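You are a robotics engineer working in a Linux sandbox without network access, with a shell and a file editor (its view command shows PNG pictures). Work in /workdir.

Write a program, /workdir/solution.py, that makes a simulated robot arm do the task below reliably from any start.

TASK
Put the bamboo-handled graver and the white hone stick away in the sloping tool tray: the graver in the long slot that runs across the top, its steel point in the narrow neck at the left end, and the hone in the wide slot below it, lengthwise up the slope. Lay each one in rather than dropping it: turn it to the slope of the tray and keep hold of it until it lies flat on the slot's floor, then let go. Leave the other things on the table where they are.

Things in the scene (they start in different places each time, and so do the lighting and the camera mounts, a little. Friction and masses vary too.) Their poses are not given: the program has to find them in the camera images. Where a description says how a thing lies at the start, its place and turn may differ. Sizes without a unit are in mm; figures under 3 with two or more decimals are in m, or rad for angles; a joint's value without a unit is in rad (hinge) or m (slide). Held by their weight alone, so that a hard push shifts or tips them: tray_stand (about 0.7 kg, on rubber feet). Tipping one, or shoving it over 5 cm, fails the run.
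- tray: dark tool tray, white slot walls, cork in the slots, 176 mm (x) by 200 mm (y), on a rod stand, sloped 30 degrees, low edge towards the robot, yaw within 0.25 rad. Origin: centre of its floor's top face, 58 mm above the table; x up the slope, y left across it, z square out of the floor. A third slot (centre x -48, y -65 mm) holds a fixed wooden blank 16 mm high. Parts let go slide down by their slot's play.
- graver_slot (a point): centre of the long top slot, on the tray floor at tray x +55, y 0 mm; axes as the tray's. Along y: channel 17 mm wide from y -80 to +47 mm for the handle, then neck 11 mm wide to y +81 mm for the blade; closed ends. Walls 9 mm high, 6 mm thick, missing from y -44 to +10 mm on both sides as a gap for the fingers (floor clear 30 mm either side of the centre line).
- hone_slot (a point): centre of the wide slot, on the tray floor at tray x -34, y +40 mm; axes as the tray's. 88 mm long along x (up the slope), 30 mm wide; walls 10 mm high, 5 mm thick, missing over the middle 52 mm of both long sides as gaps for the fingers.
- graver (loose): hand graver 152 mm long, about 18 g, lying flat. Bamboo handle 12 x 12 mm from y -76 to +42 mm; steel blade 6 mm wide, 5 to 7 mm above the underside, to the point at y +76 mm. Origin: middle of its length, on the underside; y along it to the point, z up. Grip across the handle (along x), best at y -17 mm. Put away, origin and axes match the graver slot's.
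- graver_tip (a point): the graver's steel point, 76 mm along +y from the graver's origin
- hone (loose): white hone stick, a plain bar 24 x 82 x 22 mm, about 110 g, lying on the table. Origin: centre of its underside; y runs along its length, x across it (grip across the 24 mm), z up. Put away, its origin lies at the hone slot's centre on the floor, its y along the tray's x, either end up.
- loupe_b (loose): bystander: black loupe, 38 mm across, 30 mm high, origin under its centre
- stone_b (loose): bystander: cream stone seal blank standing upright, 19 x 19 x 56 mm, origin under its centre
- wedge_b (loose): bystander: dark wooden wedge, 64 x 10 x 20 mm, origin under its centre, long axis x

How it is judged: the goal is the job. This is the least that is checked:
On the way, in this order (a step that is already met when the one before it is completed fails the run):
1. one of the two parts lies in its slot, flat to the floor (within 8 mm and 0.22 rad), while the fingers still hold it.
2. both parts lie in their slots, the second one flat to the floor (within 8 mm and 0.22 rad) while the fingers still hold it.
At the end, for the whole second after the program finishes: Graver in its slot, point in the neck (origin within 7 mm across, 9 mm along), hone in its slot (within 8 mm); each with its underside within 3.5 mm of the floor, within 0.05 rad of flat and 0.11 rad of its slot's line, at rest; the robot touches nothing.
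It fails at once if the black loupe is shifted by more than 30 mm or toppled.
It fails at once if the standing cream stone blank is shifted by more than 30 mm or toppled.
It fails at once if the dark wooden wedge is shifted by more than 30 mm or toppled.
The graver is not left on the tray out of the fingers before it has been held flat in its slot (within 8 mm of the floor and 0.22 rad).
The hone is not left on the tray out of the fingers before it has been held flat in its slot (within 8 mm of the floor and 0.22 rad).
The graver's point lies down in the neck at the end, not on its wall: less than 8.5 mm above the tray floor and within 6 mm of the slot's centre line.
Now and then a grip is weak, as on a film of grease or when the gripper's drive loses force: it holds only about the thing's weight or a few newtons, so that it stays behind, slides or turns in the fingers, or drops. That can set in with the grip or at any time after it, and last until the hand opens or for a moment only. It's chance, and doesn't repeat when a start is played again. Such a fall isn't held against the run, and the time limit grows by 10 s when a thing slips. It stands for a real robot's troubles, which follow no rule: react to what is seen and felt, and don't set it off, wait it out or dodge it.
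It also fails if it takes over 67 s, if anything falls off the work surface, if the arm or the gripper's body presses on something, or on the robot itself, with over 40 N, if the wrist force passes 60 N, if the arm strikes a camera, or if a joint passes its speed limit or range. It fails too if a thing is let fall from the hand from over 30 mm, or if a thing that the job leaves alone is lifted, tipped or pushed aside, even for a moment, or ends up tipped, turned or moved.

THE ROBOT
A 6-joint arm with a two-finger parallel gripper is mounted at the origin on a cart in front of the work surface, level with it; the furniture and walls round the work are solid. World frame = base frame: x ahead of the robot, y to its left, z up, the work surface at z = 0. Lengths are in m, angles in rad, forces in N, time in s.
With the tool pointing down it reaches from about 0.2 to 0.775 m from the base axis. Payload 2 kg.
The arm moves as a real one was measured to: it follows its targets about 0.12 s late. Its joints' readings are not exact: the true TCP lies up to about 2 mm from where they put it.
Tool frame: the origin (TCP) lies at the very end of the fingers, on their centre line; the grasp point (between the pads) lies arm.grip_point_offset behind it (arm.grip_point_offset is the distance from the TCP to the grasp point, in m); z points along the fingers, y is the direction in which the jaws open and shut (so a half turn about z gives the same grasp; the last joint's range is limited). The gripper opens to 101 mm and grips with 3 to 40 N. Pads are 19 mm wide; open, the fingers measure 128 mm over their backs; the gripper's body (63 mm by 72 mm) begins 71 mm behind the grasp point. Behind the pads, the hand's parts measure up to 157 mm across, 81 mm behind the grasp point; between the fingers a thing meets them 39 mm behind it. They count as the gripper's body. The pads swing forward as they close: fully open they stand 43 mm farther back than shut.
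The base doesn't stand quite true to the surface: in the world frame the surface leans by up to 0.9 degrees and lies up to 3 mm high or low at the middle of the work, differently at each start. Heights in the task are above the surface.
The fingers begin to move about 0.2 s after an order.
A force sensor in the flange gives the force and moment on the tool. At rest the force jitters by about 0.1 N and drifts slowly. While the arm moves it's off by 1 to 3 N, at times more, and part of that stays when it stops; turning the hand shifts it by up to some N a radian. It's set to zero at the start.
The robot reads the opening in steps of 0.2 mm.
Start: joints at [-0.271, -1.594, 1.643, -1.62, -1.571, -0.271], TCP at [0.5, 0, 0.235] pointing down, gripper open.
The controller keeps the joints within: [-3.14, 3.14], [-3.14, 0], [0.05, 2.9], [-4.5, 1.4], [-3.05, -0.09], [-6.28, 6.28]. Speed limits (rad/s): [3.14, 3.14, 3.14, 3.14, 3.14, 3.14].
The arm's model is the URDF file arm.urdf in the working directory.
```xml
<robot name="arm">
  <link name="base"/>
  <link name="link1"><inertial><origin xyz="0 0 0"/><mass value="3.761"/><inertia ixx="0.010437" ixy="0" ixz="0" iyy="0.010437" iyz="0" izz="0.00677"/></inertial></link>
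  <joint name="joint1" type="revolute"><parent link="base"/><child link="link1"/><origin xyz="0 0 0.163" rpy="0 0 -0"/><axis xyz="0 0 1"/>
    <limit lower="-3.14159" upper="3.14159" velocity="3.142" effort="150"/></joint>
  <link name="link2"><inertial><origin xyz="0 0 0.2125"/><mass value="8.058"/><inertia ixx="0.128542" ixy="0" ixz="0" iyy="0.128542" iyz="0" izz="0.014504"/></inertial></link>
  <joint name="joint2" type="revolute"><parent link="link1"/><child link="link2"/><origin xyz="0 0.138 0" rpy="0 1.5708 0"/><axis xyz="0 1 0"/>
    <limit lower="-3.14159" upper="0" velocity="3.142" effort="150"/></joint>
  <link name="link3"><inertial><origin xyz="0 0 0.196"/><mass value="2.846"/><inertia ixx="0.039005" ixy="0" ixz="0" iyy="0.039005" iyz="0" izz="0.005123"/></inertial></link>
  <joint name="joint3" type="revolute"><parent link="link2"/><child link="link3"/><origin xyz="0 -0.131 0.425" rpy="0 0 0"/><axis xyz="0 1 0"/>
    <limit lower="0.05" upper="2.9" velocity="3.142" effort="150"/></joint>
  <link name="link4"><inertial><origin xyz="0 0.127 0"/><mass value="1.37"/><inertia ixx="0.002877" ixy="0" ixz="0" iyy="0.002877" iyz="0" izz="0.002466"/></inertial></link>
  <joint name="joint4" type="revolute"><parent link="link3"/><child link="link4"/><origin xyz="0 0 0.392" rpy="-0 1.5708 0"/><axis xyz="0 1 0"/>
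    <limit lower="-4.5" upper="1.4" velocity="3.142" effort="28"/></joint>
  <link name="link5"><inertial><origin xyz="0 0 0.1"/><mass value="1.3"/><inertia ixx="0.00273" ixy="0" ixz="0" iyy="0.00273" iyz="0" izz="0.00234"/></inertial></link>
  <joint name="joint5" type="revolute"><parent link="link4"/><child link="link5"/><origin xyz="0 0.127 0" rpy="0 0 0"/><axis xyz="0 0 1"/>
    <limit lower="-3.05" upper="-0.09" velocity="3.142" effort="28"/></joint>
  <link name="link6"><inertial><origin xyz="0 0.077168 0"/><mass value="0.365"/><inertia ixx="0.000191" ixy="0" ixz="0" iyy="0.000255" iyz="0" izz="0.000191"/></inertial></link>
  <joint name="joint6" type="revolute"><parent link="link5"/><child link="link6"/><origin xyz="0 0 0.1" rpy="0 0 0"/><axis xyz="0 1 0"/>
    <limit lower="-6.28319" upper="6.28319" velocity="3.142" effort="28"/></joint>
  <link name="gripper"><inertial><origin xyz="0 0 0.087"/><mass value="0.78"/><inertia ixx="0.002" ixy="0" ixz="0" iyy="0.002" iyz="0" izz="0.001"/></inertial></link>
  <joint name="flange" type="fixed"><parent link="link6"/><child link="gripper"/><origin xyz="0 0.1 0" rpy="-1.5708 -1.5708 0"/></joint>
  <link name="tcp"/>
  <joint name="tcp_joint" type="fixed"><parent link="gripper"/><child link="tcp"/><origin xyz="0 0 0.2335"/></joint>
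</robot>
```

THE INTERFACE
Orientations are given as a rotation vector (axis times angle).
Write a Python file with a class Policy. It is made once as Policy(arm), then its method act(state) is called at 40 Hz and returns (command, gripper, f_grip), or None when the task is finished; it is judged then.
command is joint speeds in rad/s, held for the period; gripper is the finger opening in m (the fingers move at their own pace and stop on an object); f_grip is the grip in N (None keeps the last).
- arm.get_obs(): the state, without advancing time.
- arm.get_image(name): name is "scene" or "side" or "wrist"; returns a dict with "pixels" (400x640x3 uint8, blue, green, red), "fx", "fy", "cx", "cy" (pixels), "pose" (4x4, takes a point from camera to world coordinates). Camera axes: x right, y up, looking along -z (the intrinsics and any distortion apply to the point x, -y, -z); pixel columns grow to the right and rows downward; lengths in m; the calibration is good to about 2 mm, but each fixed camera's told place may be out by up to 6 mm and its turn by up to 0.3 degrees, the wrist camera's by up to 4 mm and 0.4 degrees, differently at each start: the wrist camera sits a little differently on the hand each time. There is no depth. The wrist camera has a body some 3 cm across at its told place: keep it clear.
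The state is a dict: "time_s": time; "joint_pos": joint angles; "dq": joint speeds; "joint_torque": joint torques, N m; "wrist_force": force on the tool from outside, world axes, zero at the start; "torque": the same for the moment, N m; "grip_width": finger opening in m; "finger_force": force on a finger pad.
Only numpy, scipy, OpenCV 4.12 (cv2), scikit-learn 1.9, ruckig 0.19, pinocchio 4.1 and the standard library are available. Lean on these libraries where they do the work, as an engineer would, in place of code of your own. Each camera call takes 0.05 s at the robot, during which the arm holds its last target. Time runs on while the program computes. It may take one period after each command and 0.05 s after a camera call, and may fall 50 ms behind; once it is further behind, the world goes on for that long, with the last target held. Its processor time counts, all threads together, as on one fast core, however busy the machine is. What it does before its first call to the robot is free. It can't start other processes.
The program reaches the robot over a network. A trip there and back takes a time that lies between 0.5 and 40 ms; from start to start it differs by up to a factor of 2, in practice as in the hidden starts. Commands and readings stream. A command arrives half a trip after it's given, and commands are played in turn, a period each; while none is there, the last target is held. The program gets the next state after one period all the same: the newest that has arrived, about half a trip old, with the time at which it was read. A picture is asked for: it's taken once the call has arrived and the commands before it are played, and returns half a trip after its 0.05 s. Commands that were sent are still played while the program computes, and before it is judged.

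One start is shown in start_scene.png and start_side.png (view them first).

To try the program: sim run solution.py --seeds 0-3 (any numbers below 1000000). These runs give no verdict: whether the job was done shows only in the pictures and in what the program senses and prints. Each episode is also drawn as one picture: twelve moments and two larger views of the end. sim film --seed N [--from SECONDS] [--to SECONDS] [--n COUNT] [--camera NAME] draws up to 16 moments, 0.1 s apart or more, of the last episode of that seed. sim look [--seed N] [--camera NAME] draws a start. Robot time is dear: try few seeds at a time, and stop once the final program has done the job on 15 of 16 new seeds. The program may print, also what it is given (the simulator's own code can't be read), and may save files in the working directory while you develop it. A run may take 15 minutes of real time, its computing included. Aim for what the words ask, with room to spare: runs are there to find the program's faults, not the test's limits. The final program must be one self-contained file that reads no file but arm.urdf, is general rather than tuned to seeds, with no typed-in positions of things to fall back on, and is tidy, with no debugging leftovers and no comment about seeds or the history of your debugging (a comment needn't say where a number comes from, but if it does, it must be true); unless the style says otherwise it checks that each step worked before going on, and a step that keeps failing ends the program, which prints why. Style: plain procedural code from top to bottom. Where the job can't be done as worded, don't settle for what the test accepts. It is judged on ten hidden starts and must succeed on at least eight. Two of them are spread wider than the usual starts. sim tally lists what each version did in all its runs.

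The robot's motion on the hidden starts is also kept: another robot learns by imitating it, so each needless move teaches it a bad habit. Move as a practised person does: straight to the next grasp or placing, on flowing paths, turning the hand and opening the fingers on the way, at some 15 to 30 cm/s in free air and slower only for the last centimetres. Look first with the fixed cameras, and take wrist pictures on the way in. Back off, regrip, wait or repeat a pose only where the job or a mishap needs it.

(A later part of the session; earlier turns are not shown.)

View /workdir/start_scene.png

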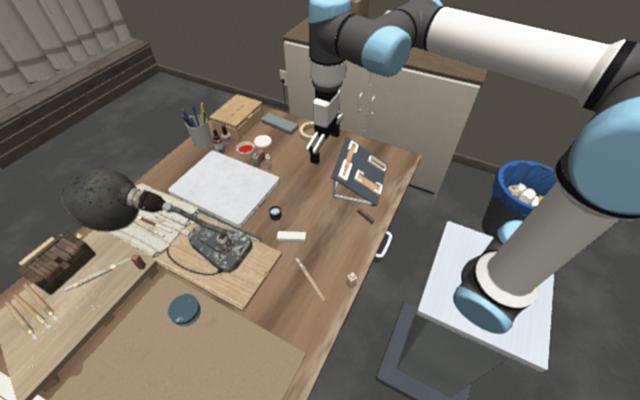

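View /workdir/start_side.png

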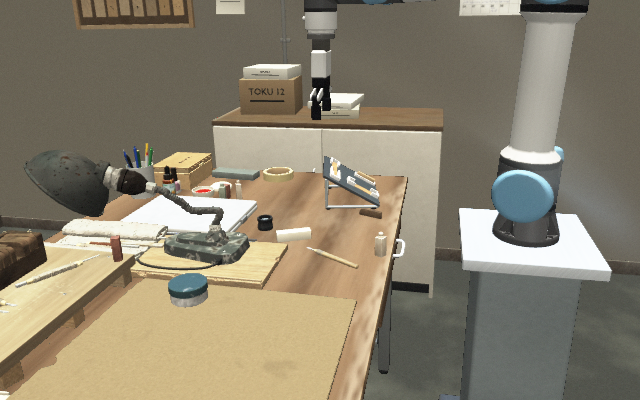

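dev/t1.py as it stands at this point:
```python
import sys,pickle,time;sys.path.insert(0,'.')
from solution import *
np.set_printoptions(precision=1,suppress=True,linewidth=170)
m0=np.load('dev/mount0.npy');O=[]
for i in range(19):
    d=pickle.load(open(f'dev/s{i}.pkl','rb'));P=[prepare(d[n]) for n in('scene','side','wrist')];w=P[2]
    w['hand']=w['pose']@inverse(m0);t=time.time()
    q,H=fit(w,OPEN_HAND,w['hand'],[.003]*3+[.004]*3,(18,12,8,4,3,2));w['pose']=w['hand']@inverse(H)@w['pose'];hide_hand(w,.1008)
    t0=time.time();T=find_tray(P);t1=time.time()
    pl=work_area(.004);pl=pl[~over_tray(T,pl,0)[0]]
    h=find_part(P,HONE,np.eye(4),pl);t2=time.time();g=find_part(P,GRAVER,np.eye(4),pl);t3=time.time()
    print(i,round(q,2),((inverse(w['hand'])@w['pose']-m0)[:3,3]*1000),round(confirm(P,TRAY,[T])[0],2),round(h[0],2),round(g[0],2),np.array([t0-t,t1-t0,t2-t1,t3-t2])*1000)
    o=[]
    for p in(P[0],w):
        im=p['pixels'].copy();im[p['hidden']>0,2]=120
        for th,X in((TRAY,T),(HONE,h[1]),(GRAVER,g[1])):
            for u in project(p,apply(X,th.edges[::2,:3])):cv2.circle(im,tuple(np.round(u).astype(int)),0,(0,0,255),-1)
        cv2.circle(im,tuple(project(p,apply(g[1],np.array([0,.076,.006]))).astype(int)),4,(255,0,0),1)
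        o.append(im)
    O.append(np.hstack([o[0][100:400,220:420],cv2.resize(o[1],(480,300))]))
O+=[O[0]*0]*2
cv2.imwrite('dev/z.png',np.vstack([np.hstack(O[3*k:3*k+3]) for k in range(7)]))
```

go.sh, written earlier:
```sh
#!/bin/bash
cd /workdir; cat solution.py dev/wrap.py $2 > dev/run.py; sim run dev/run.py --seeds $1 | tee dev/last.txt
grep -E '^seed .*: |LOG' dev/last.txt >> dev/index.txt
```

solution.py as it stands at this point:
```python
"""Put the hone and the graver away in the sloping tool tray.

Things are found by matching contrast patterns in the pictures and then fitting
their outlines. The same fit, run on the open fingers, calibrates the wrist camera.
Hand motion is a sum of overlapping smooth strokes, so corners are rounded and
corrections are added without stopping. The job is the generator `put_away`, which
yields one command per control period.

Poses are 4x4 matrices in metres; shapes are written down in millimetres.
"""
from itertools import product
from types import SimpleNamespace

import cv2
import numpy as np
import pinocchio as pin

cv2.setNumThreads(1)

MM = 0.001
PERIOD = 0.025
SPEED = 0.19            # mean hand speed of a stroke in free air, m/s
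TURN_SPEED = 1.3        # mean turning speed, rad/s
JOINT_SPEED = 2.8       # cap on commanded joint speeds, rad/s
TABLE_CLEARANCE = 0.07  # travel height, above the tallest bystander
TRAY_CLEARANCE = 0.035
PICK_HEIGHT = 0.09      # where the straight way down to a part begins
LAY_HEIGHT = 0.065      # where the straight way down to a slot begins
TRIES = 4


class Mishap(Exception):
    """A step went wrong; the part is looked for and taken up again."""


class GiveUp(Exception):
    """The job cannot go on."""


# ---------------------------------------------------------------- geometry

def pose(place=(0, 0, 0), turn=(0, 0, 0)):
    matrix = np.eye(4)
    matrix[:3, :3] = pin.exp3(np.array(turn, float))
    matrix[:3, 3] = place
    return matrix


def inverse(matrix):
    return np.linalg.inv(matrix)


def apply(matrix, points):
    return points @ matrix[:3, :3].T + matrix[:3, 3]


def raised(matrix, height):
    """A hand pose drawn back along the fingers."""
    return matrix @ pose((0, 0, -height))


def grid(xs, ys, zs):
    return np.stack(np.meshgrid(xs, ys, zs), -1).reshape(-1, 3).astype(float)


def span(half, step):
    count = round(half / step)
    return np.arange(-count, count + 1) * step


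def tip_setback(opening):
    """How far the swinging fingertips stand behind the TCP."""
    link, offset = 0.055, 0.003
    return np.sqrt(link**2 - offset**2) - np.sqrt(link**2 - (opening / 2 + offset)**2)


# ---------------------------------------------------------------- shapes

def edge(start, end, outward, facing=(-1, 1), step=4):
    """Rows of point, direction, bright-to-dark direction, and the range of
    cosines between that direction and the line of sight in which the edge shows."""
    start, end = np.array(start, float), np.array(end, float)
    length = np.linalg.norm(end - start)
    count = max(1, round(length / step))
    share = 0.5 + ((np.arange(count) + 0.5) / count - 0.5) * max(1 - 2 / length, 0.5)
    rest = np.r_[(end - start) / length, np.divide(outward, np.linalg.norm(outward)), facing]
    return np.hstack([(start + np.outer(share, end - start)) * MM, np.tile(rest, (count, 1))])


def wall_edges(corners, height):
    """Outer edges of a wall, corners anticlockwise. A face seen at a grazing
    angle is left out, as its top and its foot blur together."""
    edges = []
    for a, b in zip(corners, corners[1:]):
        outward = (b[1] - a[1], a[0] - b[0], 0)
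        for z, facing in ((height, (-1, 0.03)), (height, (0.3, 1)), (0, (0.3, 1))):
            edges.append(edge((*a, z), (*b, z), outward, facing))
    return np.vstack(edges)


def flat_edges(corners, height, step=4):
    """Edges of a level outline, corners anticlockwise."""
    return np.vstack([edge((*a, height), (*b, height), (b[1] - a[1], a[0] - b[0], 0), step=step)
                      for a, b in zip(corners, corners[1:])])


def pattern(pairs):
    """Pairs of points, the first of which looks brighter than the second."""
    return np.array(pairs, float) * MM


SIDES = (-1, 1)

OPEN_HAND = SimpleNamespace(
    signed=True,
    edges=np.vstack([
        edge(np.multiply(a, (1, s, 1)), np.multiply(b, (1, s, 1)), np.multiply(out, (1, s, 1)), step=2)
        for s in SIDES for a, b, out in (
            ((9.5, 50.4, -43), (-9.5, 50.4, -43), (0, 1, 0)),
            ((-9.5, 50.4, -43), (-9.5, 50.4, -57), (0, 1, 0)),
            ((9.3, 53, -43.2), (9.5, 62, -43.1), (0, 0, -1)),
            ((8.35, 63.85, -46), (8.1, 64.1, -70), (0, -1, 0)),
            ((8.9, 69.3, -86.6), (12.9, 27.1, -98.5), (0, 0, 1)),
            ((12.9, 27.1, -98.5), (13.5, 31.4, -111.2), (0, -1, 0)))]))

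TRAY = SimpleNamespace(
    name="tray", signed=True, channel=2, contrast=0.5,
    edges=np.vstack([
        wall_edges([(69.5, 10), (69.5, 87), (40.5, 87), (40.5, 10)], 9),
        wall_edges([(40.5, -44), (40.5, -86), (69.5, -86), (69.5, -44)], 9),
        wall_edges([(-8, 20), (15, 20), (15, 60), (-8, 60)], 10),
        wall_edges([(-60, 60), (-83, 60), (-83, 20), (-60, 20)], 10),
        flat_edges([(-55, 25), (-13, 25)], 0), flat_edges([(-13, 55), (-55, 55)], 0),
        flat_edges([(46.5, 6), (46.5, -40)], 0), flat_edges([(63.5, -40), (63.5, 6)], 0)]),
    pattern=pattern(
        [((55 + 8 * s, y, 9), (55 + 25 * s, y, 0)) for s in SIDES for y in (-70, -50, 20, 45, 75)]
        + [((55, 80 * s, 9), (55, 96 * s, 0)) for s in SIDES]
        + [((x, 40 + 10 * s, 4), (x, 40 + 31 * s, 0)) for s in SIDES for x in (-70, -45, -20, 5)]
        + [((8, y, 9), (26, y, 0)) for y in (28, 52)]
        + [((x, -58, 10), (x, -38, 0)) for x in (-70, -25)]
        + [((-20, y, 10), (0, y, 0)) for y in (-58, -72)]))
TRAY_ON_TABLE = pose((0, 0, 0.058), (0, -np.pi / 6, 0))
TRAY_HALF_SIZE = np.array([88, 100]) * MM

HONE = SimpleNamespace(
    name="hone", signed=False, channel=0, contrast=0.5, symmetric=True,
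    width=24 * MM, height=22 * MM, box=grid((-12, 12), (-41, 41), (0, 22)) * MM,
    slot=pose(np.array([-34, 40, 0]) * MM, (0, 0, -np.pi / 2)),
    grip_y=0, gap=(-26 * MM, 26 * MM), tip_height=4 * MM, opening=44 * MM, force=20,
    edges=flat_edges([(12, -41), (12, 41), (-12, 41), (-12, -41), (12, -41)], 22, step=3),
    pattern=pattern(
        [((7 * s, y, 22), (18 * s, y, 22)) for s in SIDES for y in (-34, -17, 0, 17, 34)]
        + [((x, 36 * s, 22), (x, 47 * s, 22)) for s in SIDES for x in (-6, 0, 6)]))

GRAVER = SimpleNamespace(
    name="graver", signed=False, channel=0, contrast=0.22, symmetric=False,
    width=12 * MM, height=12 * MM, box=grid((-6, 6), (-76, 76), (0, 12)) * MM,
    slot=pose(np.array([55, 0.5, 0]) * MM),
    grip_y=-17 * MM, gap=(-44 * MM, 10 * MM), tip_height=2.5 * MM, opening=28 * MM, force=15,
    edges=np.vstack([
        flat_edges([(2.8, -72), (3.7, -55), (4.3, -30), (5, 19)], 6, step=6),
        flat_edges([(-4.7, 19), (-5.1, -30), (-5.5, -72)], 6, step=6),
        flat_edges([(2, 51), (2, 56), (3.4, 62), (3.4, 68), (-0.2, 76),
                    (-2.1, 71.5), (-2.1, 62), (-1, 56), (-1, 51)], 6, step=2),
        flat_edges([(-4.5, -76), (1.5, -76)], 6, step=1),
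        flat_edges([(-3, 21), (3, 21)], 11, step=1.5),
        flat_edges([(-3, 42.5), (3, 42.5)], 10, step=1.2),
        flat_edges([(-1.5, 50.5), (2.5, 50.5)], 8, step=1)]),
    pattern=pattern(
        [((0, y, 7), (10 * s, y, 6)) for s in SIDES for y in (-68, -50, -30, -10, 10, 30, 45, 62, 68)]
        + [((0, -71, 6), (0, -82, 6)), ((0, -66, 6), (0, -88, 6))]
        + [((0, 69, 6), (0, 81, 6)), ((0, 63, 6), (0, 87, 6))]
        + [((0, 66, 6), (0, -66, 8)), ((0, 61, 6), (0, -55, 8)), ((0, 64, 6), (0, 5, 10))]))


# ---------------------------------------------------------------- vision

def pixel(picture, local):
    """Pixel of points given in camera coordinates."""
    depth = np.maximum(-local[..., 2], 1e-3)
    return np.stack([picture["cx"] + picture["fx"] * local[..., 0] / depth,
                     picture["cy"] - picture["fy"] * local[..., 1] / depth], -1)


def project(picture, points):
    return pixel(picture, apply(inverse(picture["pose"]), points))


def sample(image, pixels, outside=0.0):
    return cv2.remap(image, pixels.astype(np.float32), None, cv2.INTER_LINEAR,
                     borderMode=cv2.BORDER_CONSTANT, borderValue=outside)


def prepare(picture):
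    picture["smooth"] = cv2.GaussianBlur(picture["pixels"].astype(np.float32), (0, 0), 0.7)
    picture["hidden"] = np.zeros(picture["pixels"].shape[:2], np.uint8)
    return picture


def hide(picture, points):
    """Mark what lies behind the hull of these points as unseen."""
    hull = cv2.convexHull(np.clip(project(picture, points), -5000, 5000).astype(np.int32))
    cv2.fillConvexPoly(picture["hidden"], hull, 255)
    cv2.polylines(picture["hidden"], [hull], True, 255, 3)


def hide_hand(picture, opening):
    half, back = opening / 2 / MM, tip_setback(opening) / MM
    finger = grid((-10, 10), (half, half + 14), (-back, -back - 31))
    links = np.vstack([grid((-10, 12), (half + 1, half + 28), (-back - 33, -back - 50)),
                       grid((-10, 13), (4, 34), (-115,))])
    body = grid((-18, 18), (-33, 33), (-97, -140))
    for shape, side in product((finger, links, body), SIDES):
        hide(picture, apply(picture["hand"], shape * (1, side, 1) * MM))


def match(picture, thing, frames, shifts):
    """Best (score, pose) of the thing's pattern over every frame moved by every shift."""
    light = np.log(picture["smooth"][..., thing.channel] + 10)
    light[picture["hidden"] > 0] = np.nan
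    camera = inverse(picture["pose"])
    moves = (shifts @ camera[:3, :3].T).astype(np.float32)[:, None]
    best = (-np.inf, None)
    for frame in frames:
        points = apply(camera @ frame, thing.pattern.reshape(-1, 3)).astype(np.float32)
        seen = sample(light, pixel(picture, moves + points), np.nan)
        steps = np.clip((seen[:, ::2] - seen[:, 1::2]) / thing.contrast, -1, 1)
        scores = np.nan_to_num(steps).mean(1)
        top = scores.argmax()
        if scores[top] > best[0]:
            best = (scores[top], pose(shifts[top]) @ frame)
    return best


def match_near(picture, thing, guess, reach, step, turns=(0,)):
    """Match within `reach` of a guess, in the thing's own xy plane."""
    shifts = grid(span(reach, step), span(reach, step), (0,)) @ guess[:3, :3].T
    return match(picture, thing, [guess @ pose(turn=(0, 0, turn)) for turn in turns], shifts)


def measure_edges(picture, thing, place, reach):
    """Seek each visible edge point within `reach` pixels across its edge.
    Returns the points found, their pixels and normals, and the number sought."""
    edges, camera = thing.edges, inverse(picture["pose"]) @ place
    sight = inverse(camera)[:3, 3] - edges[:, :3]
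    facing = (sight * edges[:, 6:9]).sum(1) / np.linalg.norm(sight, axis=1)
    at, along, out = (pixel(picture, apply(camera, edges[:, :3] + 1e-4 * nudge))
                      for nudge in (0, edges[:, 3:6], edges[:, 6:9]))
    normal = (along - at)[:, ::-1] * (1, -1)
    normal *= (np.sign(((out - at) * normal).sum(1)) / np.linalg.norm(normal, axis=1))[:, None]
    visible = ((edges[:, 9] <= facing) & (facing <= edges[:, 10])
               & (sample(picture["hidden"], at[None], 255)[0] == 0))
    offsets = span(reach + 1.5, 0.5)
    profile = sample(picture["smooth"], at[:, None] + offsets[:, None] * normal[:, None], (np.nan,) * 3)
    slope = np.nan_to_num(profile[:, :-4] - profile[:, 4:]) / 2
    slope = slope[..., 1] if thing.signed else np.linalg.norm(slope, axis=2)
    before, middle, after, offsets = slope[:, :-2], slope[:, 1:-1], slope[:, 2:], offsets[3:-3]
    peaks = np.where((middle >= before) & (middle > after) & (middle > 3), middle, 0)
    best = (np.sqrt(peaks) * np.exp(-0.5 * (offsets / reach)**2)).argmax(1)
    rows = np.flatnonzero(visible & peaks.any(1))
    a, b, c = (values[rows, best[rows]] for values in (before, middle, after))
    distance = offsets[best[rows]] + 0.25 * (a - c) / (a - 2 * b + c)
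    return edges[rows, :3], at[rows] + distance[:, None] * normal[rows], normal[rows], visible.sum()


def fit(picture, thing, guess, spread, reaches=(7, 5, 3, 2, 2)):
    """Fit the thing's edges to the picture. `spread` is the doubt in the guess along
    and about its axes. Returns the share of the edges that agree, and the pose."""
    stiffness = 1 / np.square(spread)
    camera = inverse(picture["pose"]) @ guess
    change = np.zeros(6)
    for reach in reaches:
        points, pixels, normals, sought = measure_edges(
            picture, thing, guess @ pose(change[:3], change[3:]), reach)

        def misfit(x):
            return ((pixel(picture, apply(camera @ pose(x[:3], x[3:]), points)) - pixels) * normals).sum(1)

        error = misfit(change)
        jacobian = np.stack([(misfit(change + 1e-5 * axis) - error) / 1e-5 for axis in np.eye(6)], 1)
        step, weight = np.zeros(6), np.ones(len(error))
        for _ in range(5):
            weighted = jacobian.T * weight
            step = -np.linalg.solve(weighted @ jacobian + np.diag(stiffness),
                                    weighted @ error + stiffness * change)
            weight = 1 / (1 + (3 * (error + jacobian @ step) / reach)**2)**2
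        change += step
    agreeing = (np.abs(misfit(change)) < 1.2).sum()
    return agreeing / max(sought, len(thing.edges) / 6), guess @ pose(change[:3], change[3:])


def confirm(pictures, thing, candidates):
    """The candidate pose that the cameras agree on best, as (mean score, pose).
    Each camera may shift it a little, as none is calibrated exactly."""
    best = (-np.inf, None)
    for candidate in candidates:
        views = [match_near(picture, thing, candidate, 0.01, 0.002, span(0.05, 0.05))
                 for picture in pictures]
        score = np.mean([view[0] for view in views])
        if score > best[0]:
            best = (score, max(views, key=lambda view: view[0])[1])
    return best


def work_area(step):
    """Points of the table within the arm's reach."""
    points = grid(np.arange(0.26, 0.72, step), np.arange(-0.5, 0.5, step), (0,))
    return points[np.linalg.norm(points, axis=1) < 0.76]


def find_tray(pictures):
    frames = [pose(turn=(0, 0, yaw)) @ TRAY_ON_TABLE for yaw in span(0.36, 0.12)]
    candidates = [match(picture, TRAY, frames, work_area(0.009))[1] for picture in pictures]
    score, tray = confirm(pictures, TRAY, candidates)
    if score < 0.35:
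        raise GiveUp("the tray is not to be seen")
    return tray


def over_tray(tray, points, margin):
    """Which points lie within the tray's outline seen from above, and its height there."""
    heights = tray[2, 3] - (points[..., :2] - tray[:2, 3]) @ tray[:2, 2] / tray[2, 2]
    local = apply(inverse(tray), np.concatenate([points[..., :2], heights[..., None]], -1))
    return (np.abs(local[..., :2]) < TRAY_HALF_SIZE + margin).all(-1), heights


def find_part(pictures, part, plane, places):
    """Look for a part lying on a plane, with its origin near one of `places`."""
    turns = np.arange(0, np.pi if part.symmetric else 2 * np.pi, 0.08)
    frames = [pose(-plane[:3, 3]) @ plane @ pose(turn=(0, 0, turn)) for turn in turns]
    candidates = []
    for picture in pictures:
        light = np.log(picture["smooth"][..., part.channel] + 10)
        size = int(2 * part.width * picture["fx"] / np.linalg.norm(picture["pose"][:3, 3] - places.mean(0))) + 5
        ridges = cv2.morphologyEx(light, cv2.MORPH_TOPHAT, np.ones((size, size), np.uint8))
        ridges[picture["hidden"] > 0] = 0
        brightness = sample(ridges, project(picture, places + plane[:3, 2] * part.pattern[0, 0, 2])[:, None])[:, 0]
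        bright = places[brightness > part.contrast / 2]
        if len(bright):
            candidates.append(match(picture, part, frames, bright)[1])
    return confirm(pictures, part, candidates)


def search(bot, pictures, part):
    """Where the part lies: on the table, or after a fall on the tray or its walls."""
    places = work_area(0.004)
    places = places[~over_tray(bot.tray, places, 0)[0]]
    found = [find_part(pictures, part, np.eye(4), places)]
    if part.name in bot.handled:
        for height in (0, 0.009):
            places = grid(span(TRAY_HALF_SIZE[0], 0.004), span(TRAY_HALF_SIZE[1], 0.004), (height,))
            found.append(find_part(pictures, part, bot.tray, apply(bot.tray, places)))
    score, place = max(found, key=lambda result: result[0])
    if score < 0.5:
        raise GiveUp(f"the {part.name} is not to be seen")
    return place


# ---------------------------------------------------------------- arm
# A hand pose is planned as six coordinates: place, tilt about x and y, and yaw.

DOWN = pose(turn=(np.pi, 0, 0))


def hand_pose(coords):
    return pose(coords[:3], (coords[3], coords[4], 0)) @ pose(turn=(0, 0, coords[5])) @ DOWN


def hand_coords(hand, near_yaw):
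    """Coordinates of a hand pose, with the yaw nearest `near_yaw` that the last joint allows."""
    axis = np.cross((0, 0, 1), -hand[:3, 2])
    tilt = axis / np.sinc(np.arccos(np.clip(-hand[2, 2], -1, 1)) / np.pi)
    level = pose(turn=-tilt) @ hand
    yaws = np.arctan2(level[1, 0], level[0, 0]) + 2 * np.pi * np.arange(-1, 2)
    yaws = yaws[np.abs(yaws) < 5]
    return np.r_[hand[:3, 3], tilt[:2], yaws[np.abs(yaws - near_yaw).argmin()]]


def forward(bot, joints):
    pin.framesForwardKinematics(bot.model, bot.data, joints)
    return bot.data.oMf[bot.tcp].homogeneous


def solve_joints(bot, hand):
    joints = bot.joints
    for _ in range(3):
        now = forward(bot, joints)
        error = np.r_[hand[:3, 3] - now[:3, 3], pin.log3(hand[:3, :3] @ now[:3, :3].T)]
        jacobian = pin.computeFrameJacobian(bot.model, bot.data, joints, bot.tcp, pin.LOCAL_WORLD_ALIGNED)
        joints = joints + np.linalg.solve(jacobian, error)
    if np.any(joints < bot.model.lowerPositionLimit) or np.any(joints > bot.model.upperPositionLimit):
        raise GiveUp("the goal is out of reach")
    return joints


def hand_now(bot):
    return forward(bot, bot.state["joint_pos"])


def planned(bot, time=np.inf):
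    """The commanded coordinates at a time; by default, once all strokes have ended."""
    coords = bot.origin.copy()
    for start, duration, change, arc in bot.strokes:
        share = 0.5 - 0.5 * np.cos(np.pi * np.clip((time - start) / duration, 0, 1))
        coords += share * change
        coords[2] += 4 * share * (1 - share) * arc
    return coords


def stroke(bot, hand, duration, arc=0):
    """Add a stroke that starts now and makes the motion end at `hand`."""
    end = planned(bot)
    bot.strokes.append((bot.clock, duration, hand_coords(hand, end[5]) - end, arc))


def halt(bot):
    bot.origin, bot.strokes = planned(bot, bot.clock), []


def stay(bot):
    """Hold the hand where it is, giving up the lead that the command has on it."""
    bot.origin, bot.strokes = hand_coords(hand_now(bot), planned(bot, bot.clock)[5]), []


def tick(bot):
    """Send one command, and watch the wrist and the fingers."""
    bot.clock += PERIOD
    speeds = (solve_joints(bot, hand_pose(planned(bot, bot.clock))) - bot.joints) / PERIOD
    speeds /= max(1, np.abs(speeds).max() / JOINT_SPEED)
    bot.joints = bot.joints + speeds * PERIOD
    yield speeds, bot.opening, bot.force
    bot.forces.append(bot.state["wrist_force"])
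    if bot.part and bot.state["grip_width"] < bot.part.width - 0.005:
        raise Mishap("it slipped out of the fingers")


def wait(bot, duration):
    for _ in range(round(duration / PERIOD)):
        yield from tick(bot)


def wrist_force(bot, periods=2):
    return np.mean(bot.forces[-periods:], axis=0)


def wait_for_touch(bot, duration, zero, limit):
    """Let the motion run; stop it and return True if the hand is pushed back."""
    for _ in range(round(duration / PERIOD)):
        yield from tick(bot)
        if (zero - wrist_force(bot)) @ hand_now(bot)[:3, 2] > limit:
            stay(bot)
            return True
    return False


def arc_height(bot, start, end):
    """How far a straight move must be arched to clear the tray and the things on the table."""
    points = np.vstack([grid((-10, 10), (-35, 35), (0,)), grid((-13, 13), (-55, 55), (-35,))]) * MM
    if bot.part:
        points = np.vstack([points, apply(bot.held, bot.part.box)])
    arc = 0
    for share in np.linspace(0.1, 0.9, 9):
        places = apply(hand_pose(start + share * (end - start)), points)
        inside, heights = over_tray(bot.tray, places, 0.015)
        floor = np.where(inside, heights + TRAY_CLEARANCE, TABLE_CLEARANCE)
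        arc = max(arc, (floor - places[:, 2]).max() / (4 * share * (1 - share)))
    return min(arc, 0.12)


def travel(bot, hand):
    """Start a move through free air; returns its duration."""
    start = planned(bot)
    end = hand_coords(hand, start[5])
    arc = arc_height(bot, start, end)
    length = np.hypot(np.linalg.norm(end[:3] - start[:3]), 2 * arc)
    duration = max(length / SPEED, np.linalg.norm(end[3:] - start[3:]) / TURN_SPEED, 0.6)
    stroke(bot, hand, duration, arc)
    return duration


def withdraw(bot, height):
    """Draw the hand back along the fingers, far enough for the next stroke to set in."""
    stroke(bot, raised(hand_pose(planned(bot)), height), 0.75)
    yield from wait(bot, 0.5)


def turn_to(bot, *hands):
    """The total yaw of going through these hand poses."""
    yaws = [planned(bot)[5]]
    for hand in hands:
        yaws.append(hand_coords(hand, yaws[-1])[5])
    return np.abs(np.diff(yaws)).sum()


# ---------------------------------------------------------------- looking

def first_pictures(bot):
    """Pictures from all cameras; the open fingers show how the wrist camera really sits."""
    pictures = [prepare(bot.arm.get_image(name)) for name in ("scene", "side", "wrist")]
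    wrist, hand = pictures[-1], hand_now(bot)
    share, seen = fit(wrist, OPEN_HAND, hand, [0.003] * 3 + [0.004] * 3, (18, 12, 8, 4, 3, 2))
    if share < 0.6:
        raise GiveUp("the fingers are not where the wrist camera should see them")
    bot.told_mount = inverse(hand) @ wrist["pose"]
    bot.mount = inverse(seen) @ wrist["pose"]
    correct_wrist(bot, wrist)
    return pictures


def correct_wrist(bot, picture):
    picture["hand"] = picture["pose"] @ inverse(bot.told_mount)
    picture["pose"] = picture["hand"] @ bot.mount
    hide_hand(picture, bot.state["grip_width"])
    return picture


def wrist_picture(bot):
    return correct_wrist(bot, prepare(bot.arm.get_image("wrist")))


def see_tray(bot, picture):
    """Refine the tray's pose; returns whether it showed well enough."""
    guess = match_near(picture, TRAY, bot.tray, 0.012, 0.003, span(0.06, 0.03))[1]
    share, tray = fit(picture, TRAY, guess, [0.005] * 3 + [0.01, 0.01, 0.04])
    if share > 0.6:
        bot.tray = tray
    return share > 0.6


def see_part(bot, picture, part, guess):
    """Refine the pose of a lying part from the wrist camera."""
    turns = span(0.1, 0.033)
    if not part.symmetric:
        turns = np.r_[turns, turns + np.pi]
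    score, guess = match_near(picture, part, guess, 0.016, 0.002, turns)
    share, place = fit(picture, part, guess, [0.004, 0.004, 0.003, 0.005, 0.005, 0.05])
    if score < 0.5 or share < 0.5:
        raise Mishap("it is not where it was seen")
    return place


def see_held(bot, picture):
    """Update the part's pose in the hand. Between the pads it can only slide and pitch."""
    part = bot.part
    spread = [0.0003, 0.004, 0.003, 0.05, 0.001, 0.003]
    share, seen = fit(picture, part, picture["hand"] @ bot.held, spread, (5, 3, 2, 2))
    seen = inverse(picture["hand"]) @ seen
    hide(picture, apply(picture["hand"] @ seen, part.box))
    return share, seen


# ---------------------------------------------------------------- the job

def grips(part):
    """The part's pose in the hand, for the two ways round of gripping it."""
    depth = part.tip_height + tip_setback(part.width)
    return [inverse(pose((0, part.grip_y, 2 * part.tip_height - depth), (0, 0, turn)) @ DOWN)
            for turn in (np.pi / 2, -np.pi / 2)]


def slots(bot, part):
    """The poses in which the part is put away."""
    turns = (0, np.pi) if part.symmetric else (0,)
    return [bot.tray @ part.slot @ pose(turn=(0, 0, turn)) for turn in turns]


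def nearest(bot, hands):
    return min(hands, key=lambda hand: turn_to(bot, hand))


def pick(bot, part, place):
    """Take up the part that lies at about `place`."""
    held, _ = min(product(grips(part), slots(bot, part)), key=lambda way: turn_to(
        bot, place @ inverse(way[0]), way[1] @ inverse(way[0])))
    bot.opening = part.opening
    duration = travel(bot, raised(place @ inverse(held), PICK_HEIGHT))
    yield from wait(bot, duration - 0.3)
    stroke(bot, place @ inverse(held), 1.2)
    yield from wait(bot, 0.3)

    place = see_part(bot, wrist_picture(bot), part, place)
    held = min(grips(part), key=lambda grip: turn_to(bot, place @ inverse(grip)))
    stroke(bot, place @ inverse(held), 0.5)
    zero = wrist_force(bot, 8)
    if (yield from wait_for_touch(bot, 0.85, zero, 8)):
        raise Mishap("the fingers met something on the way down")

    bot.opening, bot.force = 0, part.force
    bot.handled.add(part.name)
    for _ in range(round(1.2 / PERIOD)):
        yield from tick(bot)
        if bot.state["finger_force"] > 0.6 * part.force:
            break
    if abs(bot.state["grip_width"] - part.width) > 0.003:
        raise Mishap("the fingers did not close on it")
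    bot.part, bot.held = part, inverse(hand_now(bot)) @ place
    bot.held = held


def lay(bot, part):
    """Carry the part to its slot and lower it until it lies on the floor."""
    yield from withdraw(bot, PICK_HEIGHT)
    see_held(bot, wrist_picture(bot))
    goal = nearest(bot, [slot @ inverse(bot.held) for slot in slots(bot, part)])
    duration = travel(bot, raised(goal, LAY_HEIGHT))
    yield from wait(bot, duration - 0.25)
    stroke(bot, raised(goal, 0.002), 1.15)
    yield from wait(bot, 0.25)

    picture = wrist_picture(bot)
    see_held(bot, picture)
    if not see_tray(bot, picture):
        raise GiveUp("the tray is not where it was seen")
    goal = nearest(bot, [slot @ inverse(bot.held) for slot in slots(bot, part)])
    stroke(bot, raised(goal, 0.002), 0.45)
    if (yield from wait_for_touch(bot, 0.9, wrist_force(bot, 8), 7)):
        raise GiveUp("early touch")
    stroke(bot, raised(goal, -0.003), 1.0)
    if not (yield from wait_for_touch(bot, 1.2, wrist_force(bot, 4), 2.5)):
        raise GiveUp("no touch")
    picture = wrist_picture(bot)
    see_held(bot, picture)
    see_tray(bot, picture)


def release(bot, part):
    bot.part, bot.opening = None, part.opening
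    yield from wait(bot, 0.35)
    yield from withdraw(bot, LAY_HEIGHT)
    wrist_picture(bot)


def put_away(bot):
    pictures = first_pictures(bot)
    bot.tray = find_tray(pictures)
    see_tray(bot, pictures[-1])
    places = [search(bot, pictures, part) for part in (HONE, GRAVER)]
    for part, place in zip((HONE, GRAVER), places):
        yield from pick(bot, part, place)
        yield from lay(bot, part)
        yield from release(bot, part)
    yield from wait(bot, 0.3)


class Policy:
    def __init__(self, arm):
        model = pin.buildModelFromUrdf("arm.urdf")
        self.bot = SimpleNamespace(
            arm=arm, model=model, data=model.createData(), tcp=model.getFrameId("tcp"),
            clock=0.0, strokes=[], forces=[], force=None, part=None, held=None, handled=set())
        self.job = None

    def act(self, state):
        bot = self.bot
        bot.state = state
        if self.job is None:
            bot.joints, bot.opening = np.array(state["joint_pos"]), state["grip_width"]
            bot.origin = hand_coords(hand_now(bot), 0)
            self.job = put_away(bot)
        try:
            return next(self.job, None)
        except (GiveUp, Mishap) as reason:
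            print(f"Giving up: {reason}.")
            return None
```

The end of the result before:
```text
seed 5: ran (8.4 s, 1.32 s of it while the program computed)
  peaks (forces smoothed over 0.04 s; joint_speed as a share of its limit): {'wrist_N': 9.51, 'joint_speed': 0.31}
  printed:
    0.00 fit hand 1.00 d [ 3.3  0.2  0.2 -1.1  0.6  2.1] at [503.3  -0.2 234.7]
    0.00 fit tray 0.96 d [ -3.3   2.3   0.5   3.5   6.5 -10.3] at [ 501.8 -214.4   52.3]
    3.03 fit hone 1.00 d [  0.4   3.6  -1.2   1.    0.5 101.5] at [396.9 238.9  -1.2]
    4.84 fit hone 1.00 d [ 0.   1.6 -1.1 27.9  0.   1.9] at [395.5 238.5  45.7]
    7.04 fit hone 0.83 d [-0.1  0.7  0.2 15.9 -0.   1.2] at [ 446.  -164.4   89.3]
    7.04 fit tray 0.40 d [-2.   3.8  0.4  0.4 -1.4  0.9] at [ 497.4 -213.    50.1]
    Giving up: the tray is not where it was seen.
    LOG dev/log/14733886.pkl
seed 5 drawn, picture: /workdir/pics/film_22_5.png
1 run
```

```bash
cd /workdir; cat > dev/show.py <<'E'
import sys,pickle,glob,os;sys.path.insert(0,'.')
from solution import *
f=sys.argv[1] if len(sys.argv)>1 and sys.argv[1]!='-' else max(glob.glob('dev/log/*'),key=os.path.getmtime)
L=pickle.load(open(f,'rb'));O=[]
sel=[int(a) for a in sys.argv[2:]] or range(2,len(L['pics']))
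for k in sel:
    p=L['pics'][k];F=1.5;im=cv2.resize(p['pixels'],None,fx=F,fy=F,interpolation=cv2.INTER_CUBIC)
    cv2.drawContours(im,cv2.findContours(cv2.resize(p['hidden'],None,fx=F,fy=F),cv2.RETR_LIST,cv2.CHAIN_APPROX_NONE)[0],-1,(0,120,0))
    for n,g,X,s in p['fits']:
        th=dict(hone=HONE,graver=GRAVER,tray=TRAY,hand=OPEN_HAND)[n]
        for u in project(p,apply(X,th.edges[:,:3])):cv2.circle(im,tuple(np.round((u+.5)*F-.5).astype(int)),1,(0,0,255),-1)
    cv2.putText(im,f"{k} t={p['t']:.2f}",(170,20),0,.6,(0,255,255),2);O.append(im[:,160:800])
while len(O)%3:O.append(O[0]*0)
cv2.imwrite('dev/z.png',np.vstack([np.hstack(O[k:k+3]) for k in range(0,len(O),3)]))
E
cat > dev/ticks.py <<'E'
import sys,pickle,glob,os;sys.path.insert(0,'.')
from solution import *
np.set_printoptions(precision=1,suppress=True,linewidth=170,floatmode='fixed')
f=sys.argv[1] if sys.argv[1]!='-' else max(glob.glob('dev/log/*'),key=os.path.getmtime)
L=pickle.load(open(f,'rb'));b=Policy(None).bot
for k,(st,q,o,c,p) in enumerate(L['ticks']):
    if float(sys.argv[2])<=st['time_s']<=float(sys.argv[3]) and k%int((sys.argv+[1])[4])==0:
        H=forward(b,st['joint_pos']).copy();C=forward(b,q)
        print(f"{st['time_s']:.3f}",H[:3,3]*1000,'lead',(C[:3,3]-H[:3,3])@H[:3,:3]*1000,'F',st['wrist_force']@H[:3,:3],f"w {st['grip_width']*1000:.1f} ff {st['finger_force']:.1f} cpu {c*1000:.0f}")
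E
python dev/show.py; python dev/ticks.py - 3.5 4.9
```

View /workdir/dev/z.png

```text
3.517 [398.2 238.4  44.2] lead [-1.1 -0.8 15.6] F [-0.5 -0.1 -0.1] w 44.0 ff 0.0 cpu 0
3.542 [398.0 238.5  41.2] lead [-0.9 -0.6 15.3] F [-0.4  1.0  0.0] w 44.0 ff 0.0 cpu 1
3.567 [397.7 238.6  38.3] lead [-0.7 -0.5 15.0] F [-0.3  0.7 -0.3] w 44.0 ff 0.0 cpu 0
3.592 [397.5 238.7  35.4] lead [-0.5 -0.4 14.6] F [-1.7 -0.4  0.2] w 44.0 ff 0.0 cpu 0
3.617 [397.3 238.8  32.5] lead [-0.4 -0.3 14.1] F [-1.8 -0.2  0.4] w 44.0 ff 0.0 cpu 0
3.642 [397.2 238.8  29.8] lead [-0.2 -0.2 13.6] F [-0.9 -0.1  0.6] w 44.0 ff 0.0 cpu 0
3.667 [397.1 238.8  27.1] lead [-0.2 -0.1 13.1] F [-0.6 -0.2  0.8] w 44.0 ff 0.0 cpu 0
3.692 [397.0 238.9  24.4] lead [-0.1 -0.1 12.5] F [-0.1 -0.1 -0.1] w 44.0 ff 0.0 cpu 0
3.717 [397.0 238.9  21.9] lead [-0.1 -0.1 11.8] F [-0.1  0.1  0.2] w 44.0 ff 0.0 cpu 0
3.742 [396.9 238.9  19.5] lead [-0.0 -0.0 11.1] F [-0.3  1.0  0.4] w 44.0 ff 0.0 cpu 0
3.767 [396.9 238.9  17.2] lead [-0.0 -0.0 10.4] F [-0.7  1.3 -0.1] w 44.0 ff 0.0 cpu 0
3.792 [396.9 238.9  15.1] lead [ 0.0 -0.0  9.6] F [-0.3  1.4  0.4] w 44.0 ff 0.0 cpu 0
3.817 [396.9 238.9  13.0] lead [ 0.0 -0.0  8.8] F [-0.7  0.7  1.0] w 44.0 ff 0.0 cpu 0
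3.842 [396.8 238.9  11.1] lead [ 0.0 -0.0  7.9] F [-1.2  0.9  0.7] w 44.0 ff 0.0 cpu 0
3.867 [396.8 238.9   9.4] lead [ 0.1 -0.0  7.0] F [-0.3  0.7  0.8] w 44.0 ff 0.0 cpu 0
3.892 [396.8 238.9   7.8] lead [ 0.1 -0.0  6.1] F [-0.3 -0.3  0.8] w 44.0 ff 0.0 cpu 0
3.917 [396.8 238.9   6.4] lead [ 0.1 -0.0  5.2] F [-0.7  0.7  0.8] w 44.0 ff 0.0 cpu 0
3.942 [396.8 238.9   5.1] lead [ 0.1 -0.0  4.2] F [-1.1  0.4 -0.2] w 44.0 ff 0.0 cpu 0
3.967 [396.8 238.9   4.0] lead [ 0.1 -0.0  3.2] F [-0.7  0.3 -0.5] w 44.0 ff 0.0 cpu 0
3.992 [396.9 238.9   3.2] lead [ 0.0 -0.0  2.4] F [-0.6  0.2 -0.4] w 44.0 ff 0.0 cpu 0
4.017 [396.8 238.9   2.5] lead [ 0.1 -0.0  1.7] F [-0.1  0.4  0.1] w 44.0 ff 0.0 cpu 0
4.042 [396.8 238.9   1.9] lead [ 0.1 -0.0  1.1] F [-0.3  1.1 -0.8] w 44.0 ff 0.0 cpu 0
4.067 [396.8 238.9   1.5] lead [ 0.1 -0.0  0.7] F [-0.6  0.4 -0.5] w 44.0 ff 0.0 cpu 0
4.092 [396.8 238.9   1.2] lead [ 0.1 -0.0  0.4] F [-0.8  0.7  0.1] w 44.0 ff 0.0 cpu 0
4.117 [396.8 238.9   1.1] lead [ 0.1 -0.0  0.3] F [-0.7  0.4 -0.2] w 44.0 ff 0.0 cpu 0
4.142 [396.8 238.9   1.0] lead [ 0.1 -0.0  0.1] F [-0.9  0.5  0.1] w 44.0 ff 0.0 cpu 0
4.167 [396.8 238.9   0.9] lead [ 0.0 -0.0  0.1] F [-0.8  0.4 -0.3] w 42.0 ff 0.0 cpu 0
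4.192 [396.8 238.9   0.9] lead [0.0 0.0 0.1] F [-0.8  0.4 -0.3] w 39.0 ff 0.0 cpu 0
4.217 [396.9 238.9   0.9] lead [ 0.0 -0.0  0.0] F [-0.7  0.7 -0.3] w 35.8 ff 0.0 cpu 0
4.242 [396.9 238.9   0.8] lead [0.0 0.0 0.0] F [-0.6  0.5 -0.2] w 32.6 ff 0.0 cpu 0
4.267 [396.9 238.9   0.8] lead [0.0 0.0 0.0] F [-0.7  0.6  0.1] w 29.4 ff 0.0 cpu 0
4.292 [396.9 238.9   0.8] lead [ 0.0  0.0 -0.0] F [-0.7  0.4 -0.1] w 26.2 ff 0.0 cpu 0
4.317 [396.9 239.1   0.9] lead [-0.0  0.2  0.0] F [ -6.8  -7.8 -17.7] w 23.4 ff 9.3 cpu 0
4.342 [396.8 239.4   1.0] lead [-0.0  0.5 -0.0] F [ -4.6  -2.5 -11.5] w 23.0 ff 21.4 cpu 0
4.367 [396.8 239.4   1.0] lead [-0.0  0.5 -0.8] F [-3.5 -3.1 -7.0] w 23.0 ff 19.5 cpu 0
4.392 [396.8 239.4   1.1] lead [-0.0  0.5 -2.0] F [-3.3 -3.2 -6.4] w 23.0 ff 19.1 cpu 0
4.417 [396.7 239.4   1.1] lead [ 0.0  0.5 -3.6] F [-1.2 -3.1 -2.1] w 23.0 ff 17.3 cpu 0
4.442 [396.7 239.2   1.3] lead [ 0.1  0.3 -5.6] F [-0.2  0.4  1.1] w 23.0 ff 17.7 cpu 0
4.467 [396.7 239.0   1.7] lead [ 0.1  0.1 -7.7] F [-0.7 -0.3  1.2] w 23.0 ff 17.7 cpu 0
4.492 [396.6 238.9   2.4] lead [ 0.2  0.1 -9.9] F [-0.9 -0.3  1.2] w 23.0 ff 17.7 cpu 0
4.517 [396.6 238.8   3.6] lead [  0.3   0.0 -12.1] F [-1.0  0.1  1.6] w 23.0 ff 17.7 cpu 1
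4.542 [396.6 238.8   5.2] lead [  0.3   0.0 -14.2] F [-1.4  0.5  2.1] w 23.0 ff 17.7 cpu 0
4.567 [396.6 238.8   7.1] lead [  0.3   0.0 -16.2] F [-0.5  0.0  1.8] w 23.0 ff 17.7 cpu 0
4.592 [396.6 238.8   9.5] lead [  0.3   0.0 -18.0] F [-0.3  1.1  2.0] w 23.0 ff 17.7 cpu 0
4.617 [396.6 238.8  12.3] lead [  0.3   0.0 -19.6] F [ 0.1 -0.3  2.1] w 23.0 ff 17.7 cpu 0
4.642 [396.6 238.8  15.4] lead [  0.3  -0.0 -21.1] F [ 0.4 -0.1  2.5] w 23.0 ff 17.7 cpu 0
4.667 [396.7 238.8  18.9] lead [  0.2  -0.0 -22.2] F [0.0 0.0 2.4] w 23.0 ff 17.7 cpu 0
4.692 [396.7 238.9  22.6] lead [  0.2  -0.0 -23.2] F [-0.2 -0.2  2.1] w 23.0 ff 17.7 cpu 0
4.717 [396.8 238.9  26.6] lead [  0.1  -0.0 -23.9] F [-0.8 -0.3  1.3] w 23.0 ff 17.7 cpu 0
4.742 [396.8 238.9  30.8] lead [  0.1  -0.0 -24.3] F [-0.0 -1.1  0.4] w 23.0 ff 17.7 cpu 0
4.767 [396.9 238.9  35.2] lead [  0.0  -0.0 -24.5] F [-2.1 -0.1  1.6] w 23.0 ff 17.7 cpu 0
4.792 [396.9 238.9  39.7] lead [ -0.0  -0.0 -24.4] F [-2.2  0.5  2.1] w 23.0 ff 17.7 cpu 0
4.817 [397.0 238.9  44.3] lead [ -0.1  -0.0 -24.1] F [-1.2 -0.6  3.2] w 23.0 ff 17.7 cpu 0
4.842 [397.0 239.0  48.8] lead [ -0.1   0.1 -23.4] F [-1.7 -1.1  1.5] w 23.0 ff 17.7 cpu 9
```

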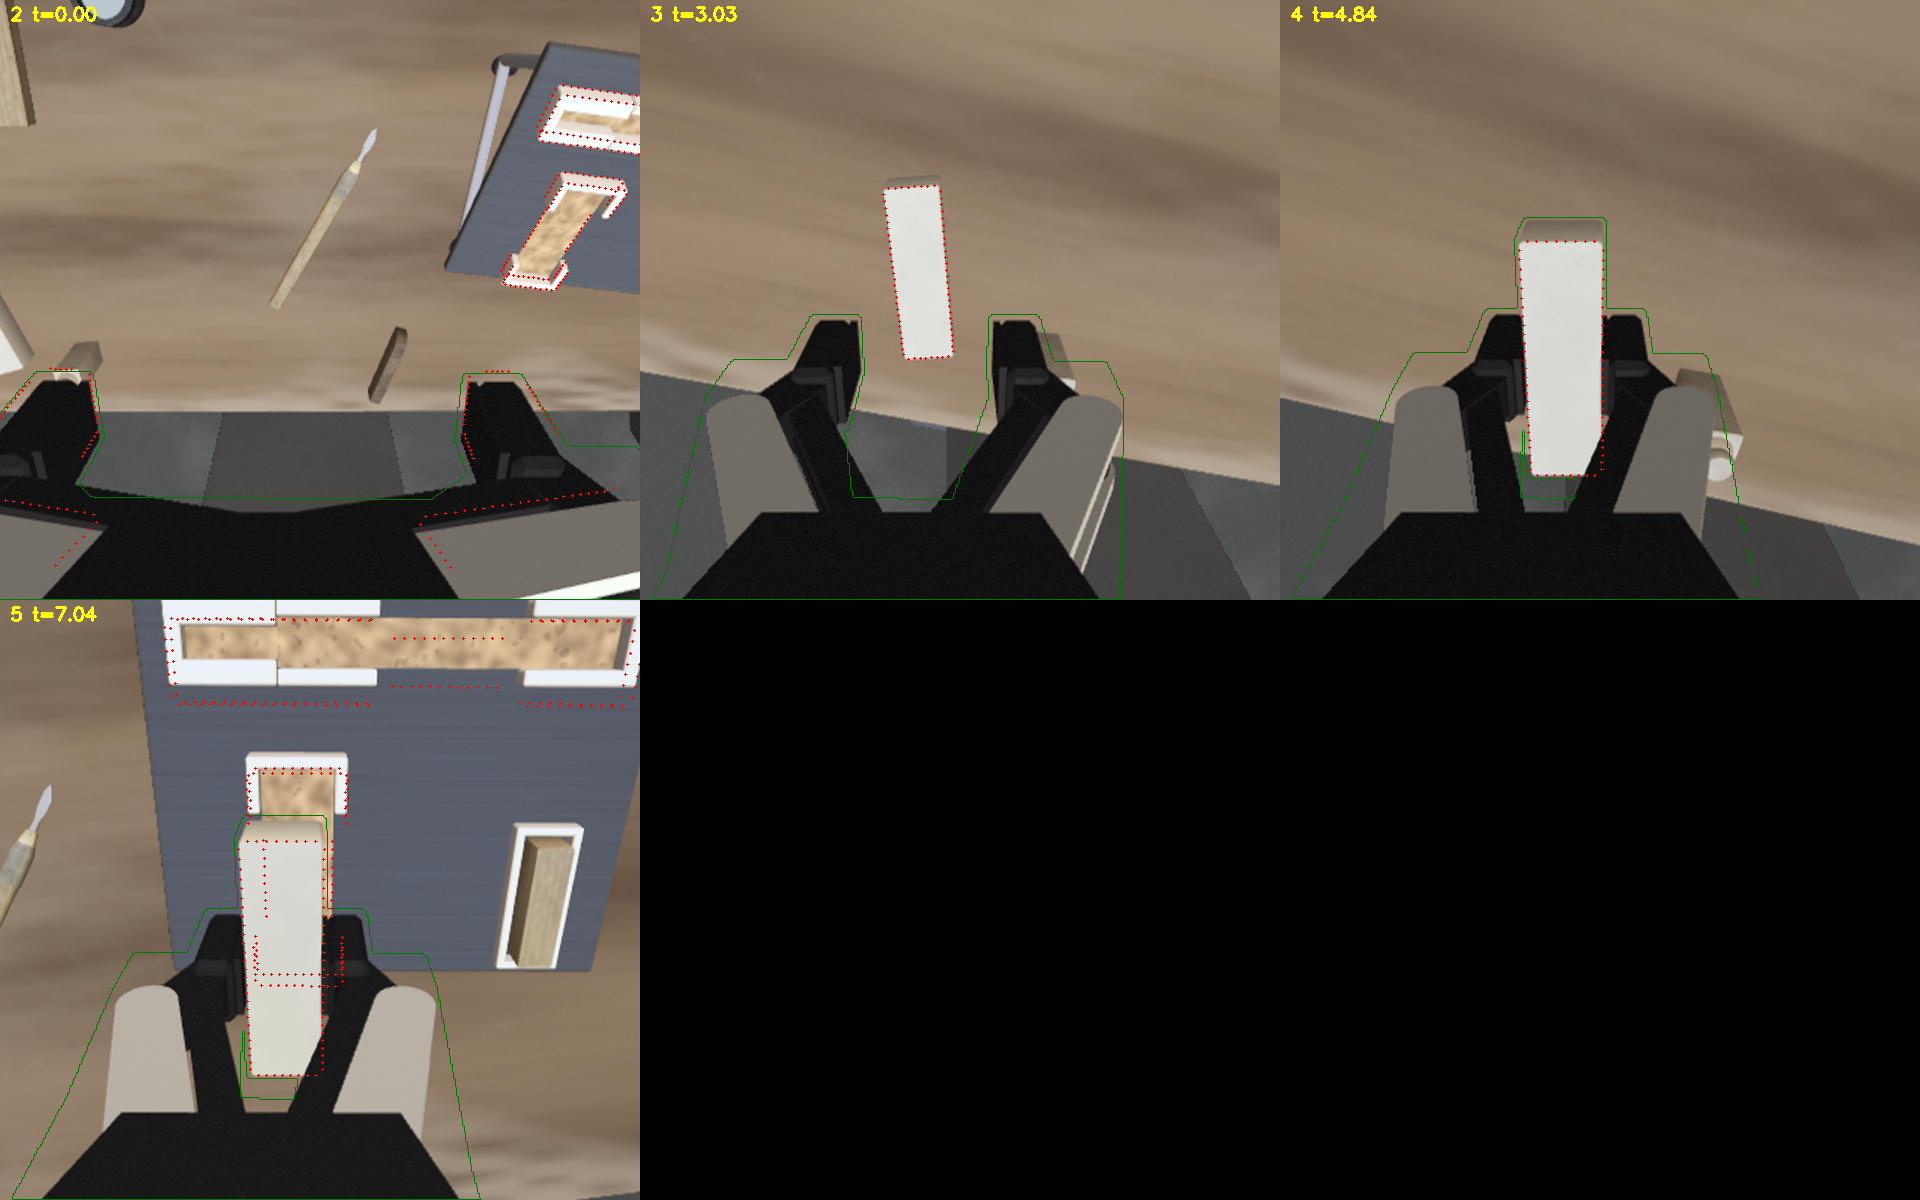

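```bash
cd /workdir; python - <<'E'
s=open('solution.py').read()
a=s.index('def match(');b=s.index('def match_near')
s=s[:a]+'''def match(picture, thing, frames, shifts):
    """Best (score, pose) of the thing's pattern over every frame moved by every shift.
    Where neighbouring poses score alike, their middle is taken."""
    light = np.log(picture["smooth"][..., thing.channel] + 10)
    light[picture["hidden"] > 0] = np.nan
    camera = inverse(picture["pose"])
    moves = (shifts @ camera[:3, :3].T).astype(np.float32)[:, None]
    scores = np.empty((len(frames), len(shifts)))
    for row, frame in zip(scores, frames):
        points = apply(camera @ frame, thing.pattern.reshape(-1, 3)).astype(np.float32)
        seen = sample(light, pixel(picture, moves + points), np.nan)
        steps = np.clip((seen[:, ::2] - seen[:, 1::2]) / thing.contrast, -1, 1)
        unseen = np.isnan(steps)
        steps[unseen] = 0
        row[:] = steps.sum(1) / np.maximum((~unseen).sum(1), 0.6 * len(thing.pattern))
    frame, shift = np.unravel_index(scores.argmax(), scores.shape)
    best = pose(shifts[shift]) @ frames[frame]
    offsets = []
    for frame, shift in np.argwhere(scores >= scores.max() - 0.03):
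        offset = inverse(best) @ pose(shifts[shift]) @ frames[frame]
        if np.linalg.norm(offset[:3, 3]) < 0.02 and np.trace(offset) > 3.9:
            offsets.append(np.r_[offset[:3, 3], pin.log3(offset[:3, :3])])
    middle = np.mean(offsets, axis=0)
    return scores.max(), best @ pose(middle[:3], middle[3:])


'''+s[b:]
s=s.replace("scores >= scores.max() - 0.03):","scores >= scores.max() - 0.03)[:400]:") if False else s
s=s.replace('''    for frame, shift in np.argwhere(scores >= scores.max() - 0.03):
''','''    if scores.max() < 0.2:
        return scores.max(), best
    for frame, shift in np.argwhere(scores >= scores.max() - 0.03):
''').replace('''    offsets = []
    if scores.max() < 0.2:
        return scores.max(), best
''','''    if scores.max() < 0.2:
        return scores.max(), best
    offsets = []
''')
s=s.replace('''    guess = match_near(picture, TRAY, bot.tray, 0.012, 0.003, span(0.06, 0.03))[1]
    share, tray = fit(picture, TRAY, guess, [0.005] * 3 + [0.01, 0.01, 0.04])
    if share > 0.6:
        bot.tray = tray
    return share > 0.6
''','''    spread = [0.005] * 3 + [0.01, 0.01, 0.04]
    share, tray = fit(picture, TRAY, bot.tray, spread)
    if share < 0.85:
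        guess = match_near(picture, TRAY, bot.tray, 0.018, 0.003, span(0.09, 0.03))[1]
        share, tray = max((share, tray), fit(picture, TRAY, guess, spread), key=lambda result: result[0])
    if share > 0.65:
        bot.tray = tray
    return share > 0.65
''')
open('solution.py','w').write(s)
E
python dev/t1.py | cut -c1-100 | head -8; dev/go.sh 5; python dev/show.py - 3 4 5 6 7 8 9 10 11 12 13 14
```

```text
0 1.0 [ 1.2 -0.8  3.3] 0.8 0.91 1.0 [  4.9 157.5 186.3 720.8]
1 1.0 [-1.4  0.5  3.4] 0.91 0.95 1.0 [  4.8 152.4 217.  885.8]
2 1.0 [2.3 0.5 1.8] 0.8 0.88 0.98 [  4.1 118.9 187.9 834.2]
3 1.0 [0.6 3.6 2.6] 0.85 0.93 0.97 [  4.2 129.  167.4 624.3]
4 1.0 [-1.2  0.9 -1.3] 0.94 0.93 1.0 [  4.9 124.7 217.6 877.3]
5 1.0 [-3.2 -0.2 -0.2] 0.93 0.98 0.88 [  4.2 121.5 232.5 890.6]
6 1.0 [-1.2 -0.5  4.6] 0.94 0.99 0.99 [  4.5 134.1 210.3 832.5]
7 1.0 [-0.9  2.3  2.6] 0.89 0.97 0.96 [  4.3 129.1 238.6 835. ]
seed 5: ran (17.95 s, 1.43 s of it while the program computed)
  peaks (forces smoothed over 0.04 s; joint_speed as a share of its limit): {'wrist_N': 20.87, 'joint_speed': 0.78}
  printed:
    0.00 fit hand 1.00 d [ 3.3  0.2  0.2 -1.1  0.6  2.1] at [503.3  -0.2 234.7]
    0.00 fit tray 0.97 d [-5.3  3.2 -1.9  2.9  5.4 -6. ] at [ 501.9 -214.4   52.5]
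    3.13 fit hone 1.00 d [ 0.1  1.3 -1.5  1.3  0.3 -2.3] at [396.8 238.8  -1.5]
    4.92 fit hone 1.00 d [ 0.1  1.8 -1.4 30.5  0.   1.6] at [395.2 238.4  45.1]
    7.12 fit hone 1.00 d [-0.   1.2 -0.6 25.8 -0.   1.4] at [ 446.  -164.2   88.5]
    7.12 fit tray 1.00 d [ 1.8  0.8  0.3 -0.6  3.5  0.9] at [ 503.3 -213.8   53.6]
    8.85 fit hone 1.00 d [ 0.2  1.3 -0.8 25.8  0.1  0.1] at [ 479.1 -170.    34.2]
    8.85 fit tray 1.00 d [ 0.   0.2  0.4  0.9  2.4 -0.4] at [ 503.2 -213.5   54. ]
    10.66 fit graver 0.93 d [ 0.1 -0.3  1.  -1.  -0.   5.8] at [474.  -15.1   1. ]
    12.41 fit graver 0.87 d [ -0.2  -0.5  -1.9 -23.4  -0.    2.1] at [473.9 -14.8  48.7]
    14.02 fit graver 0.78 d [-0.1  0.1 -0.2 -6.6 -0.   2.4] at [ 520.  -212.6  134.5]
    14.02 fit tray 0.76 d [ 0.2 -0.2  3.   0.3  5.1 -6.2] at [ 501.8 -213.6   56.7]
    14.02 fit tray 0.76 d [-1.1  1.5  3.   0.3  5.1 -4.1] at [ 501.9 -213.6   56.7]
    15.39 fit graver 0.87 d [ -0.2  -0.3  -1.1 -10.   -0.    2.3] at [ 549.5 -220.    83. ]
    15.39 fit tray 0.86 d [ 0.3 -0.2 -4.7 -0.1 -3.8  4.2] at [ 504.4 -214.    52.8]
    LOG dev/log/14818359.pkl
seed 5 drawn, picture: /workdir/pics/film_23_5.png
1 run
Traceback (most recent call last):
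  File "/workdir/dev/show.py", line 7, in <module>
    p=L['pics'][k];F=1.5;im=cv2.resize(p['pixels'],None,fx=F,fy=F,interpolation=cv2.INTER_CUBIC)
      ~~~~~~~~~^^^
IndexError: list index out of range
```

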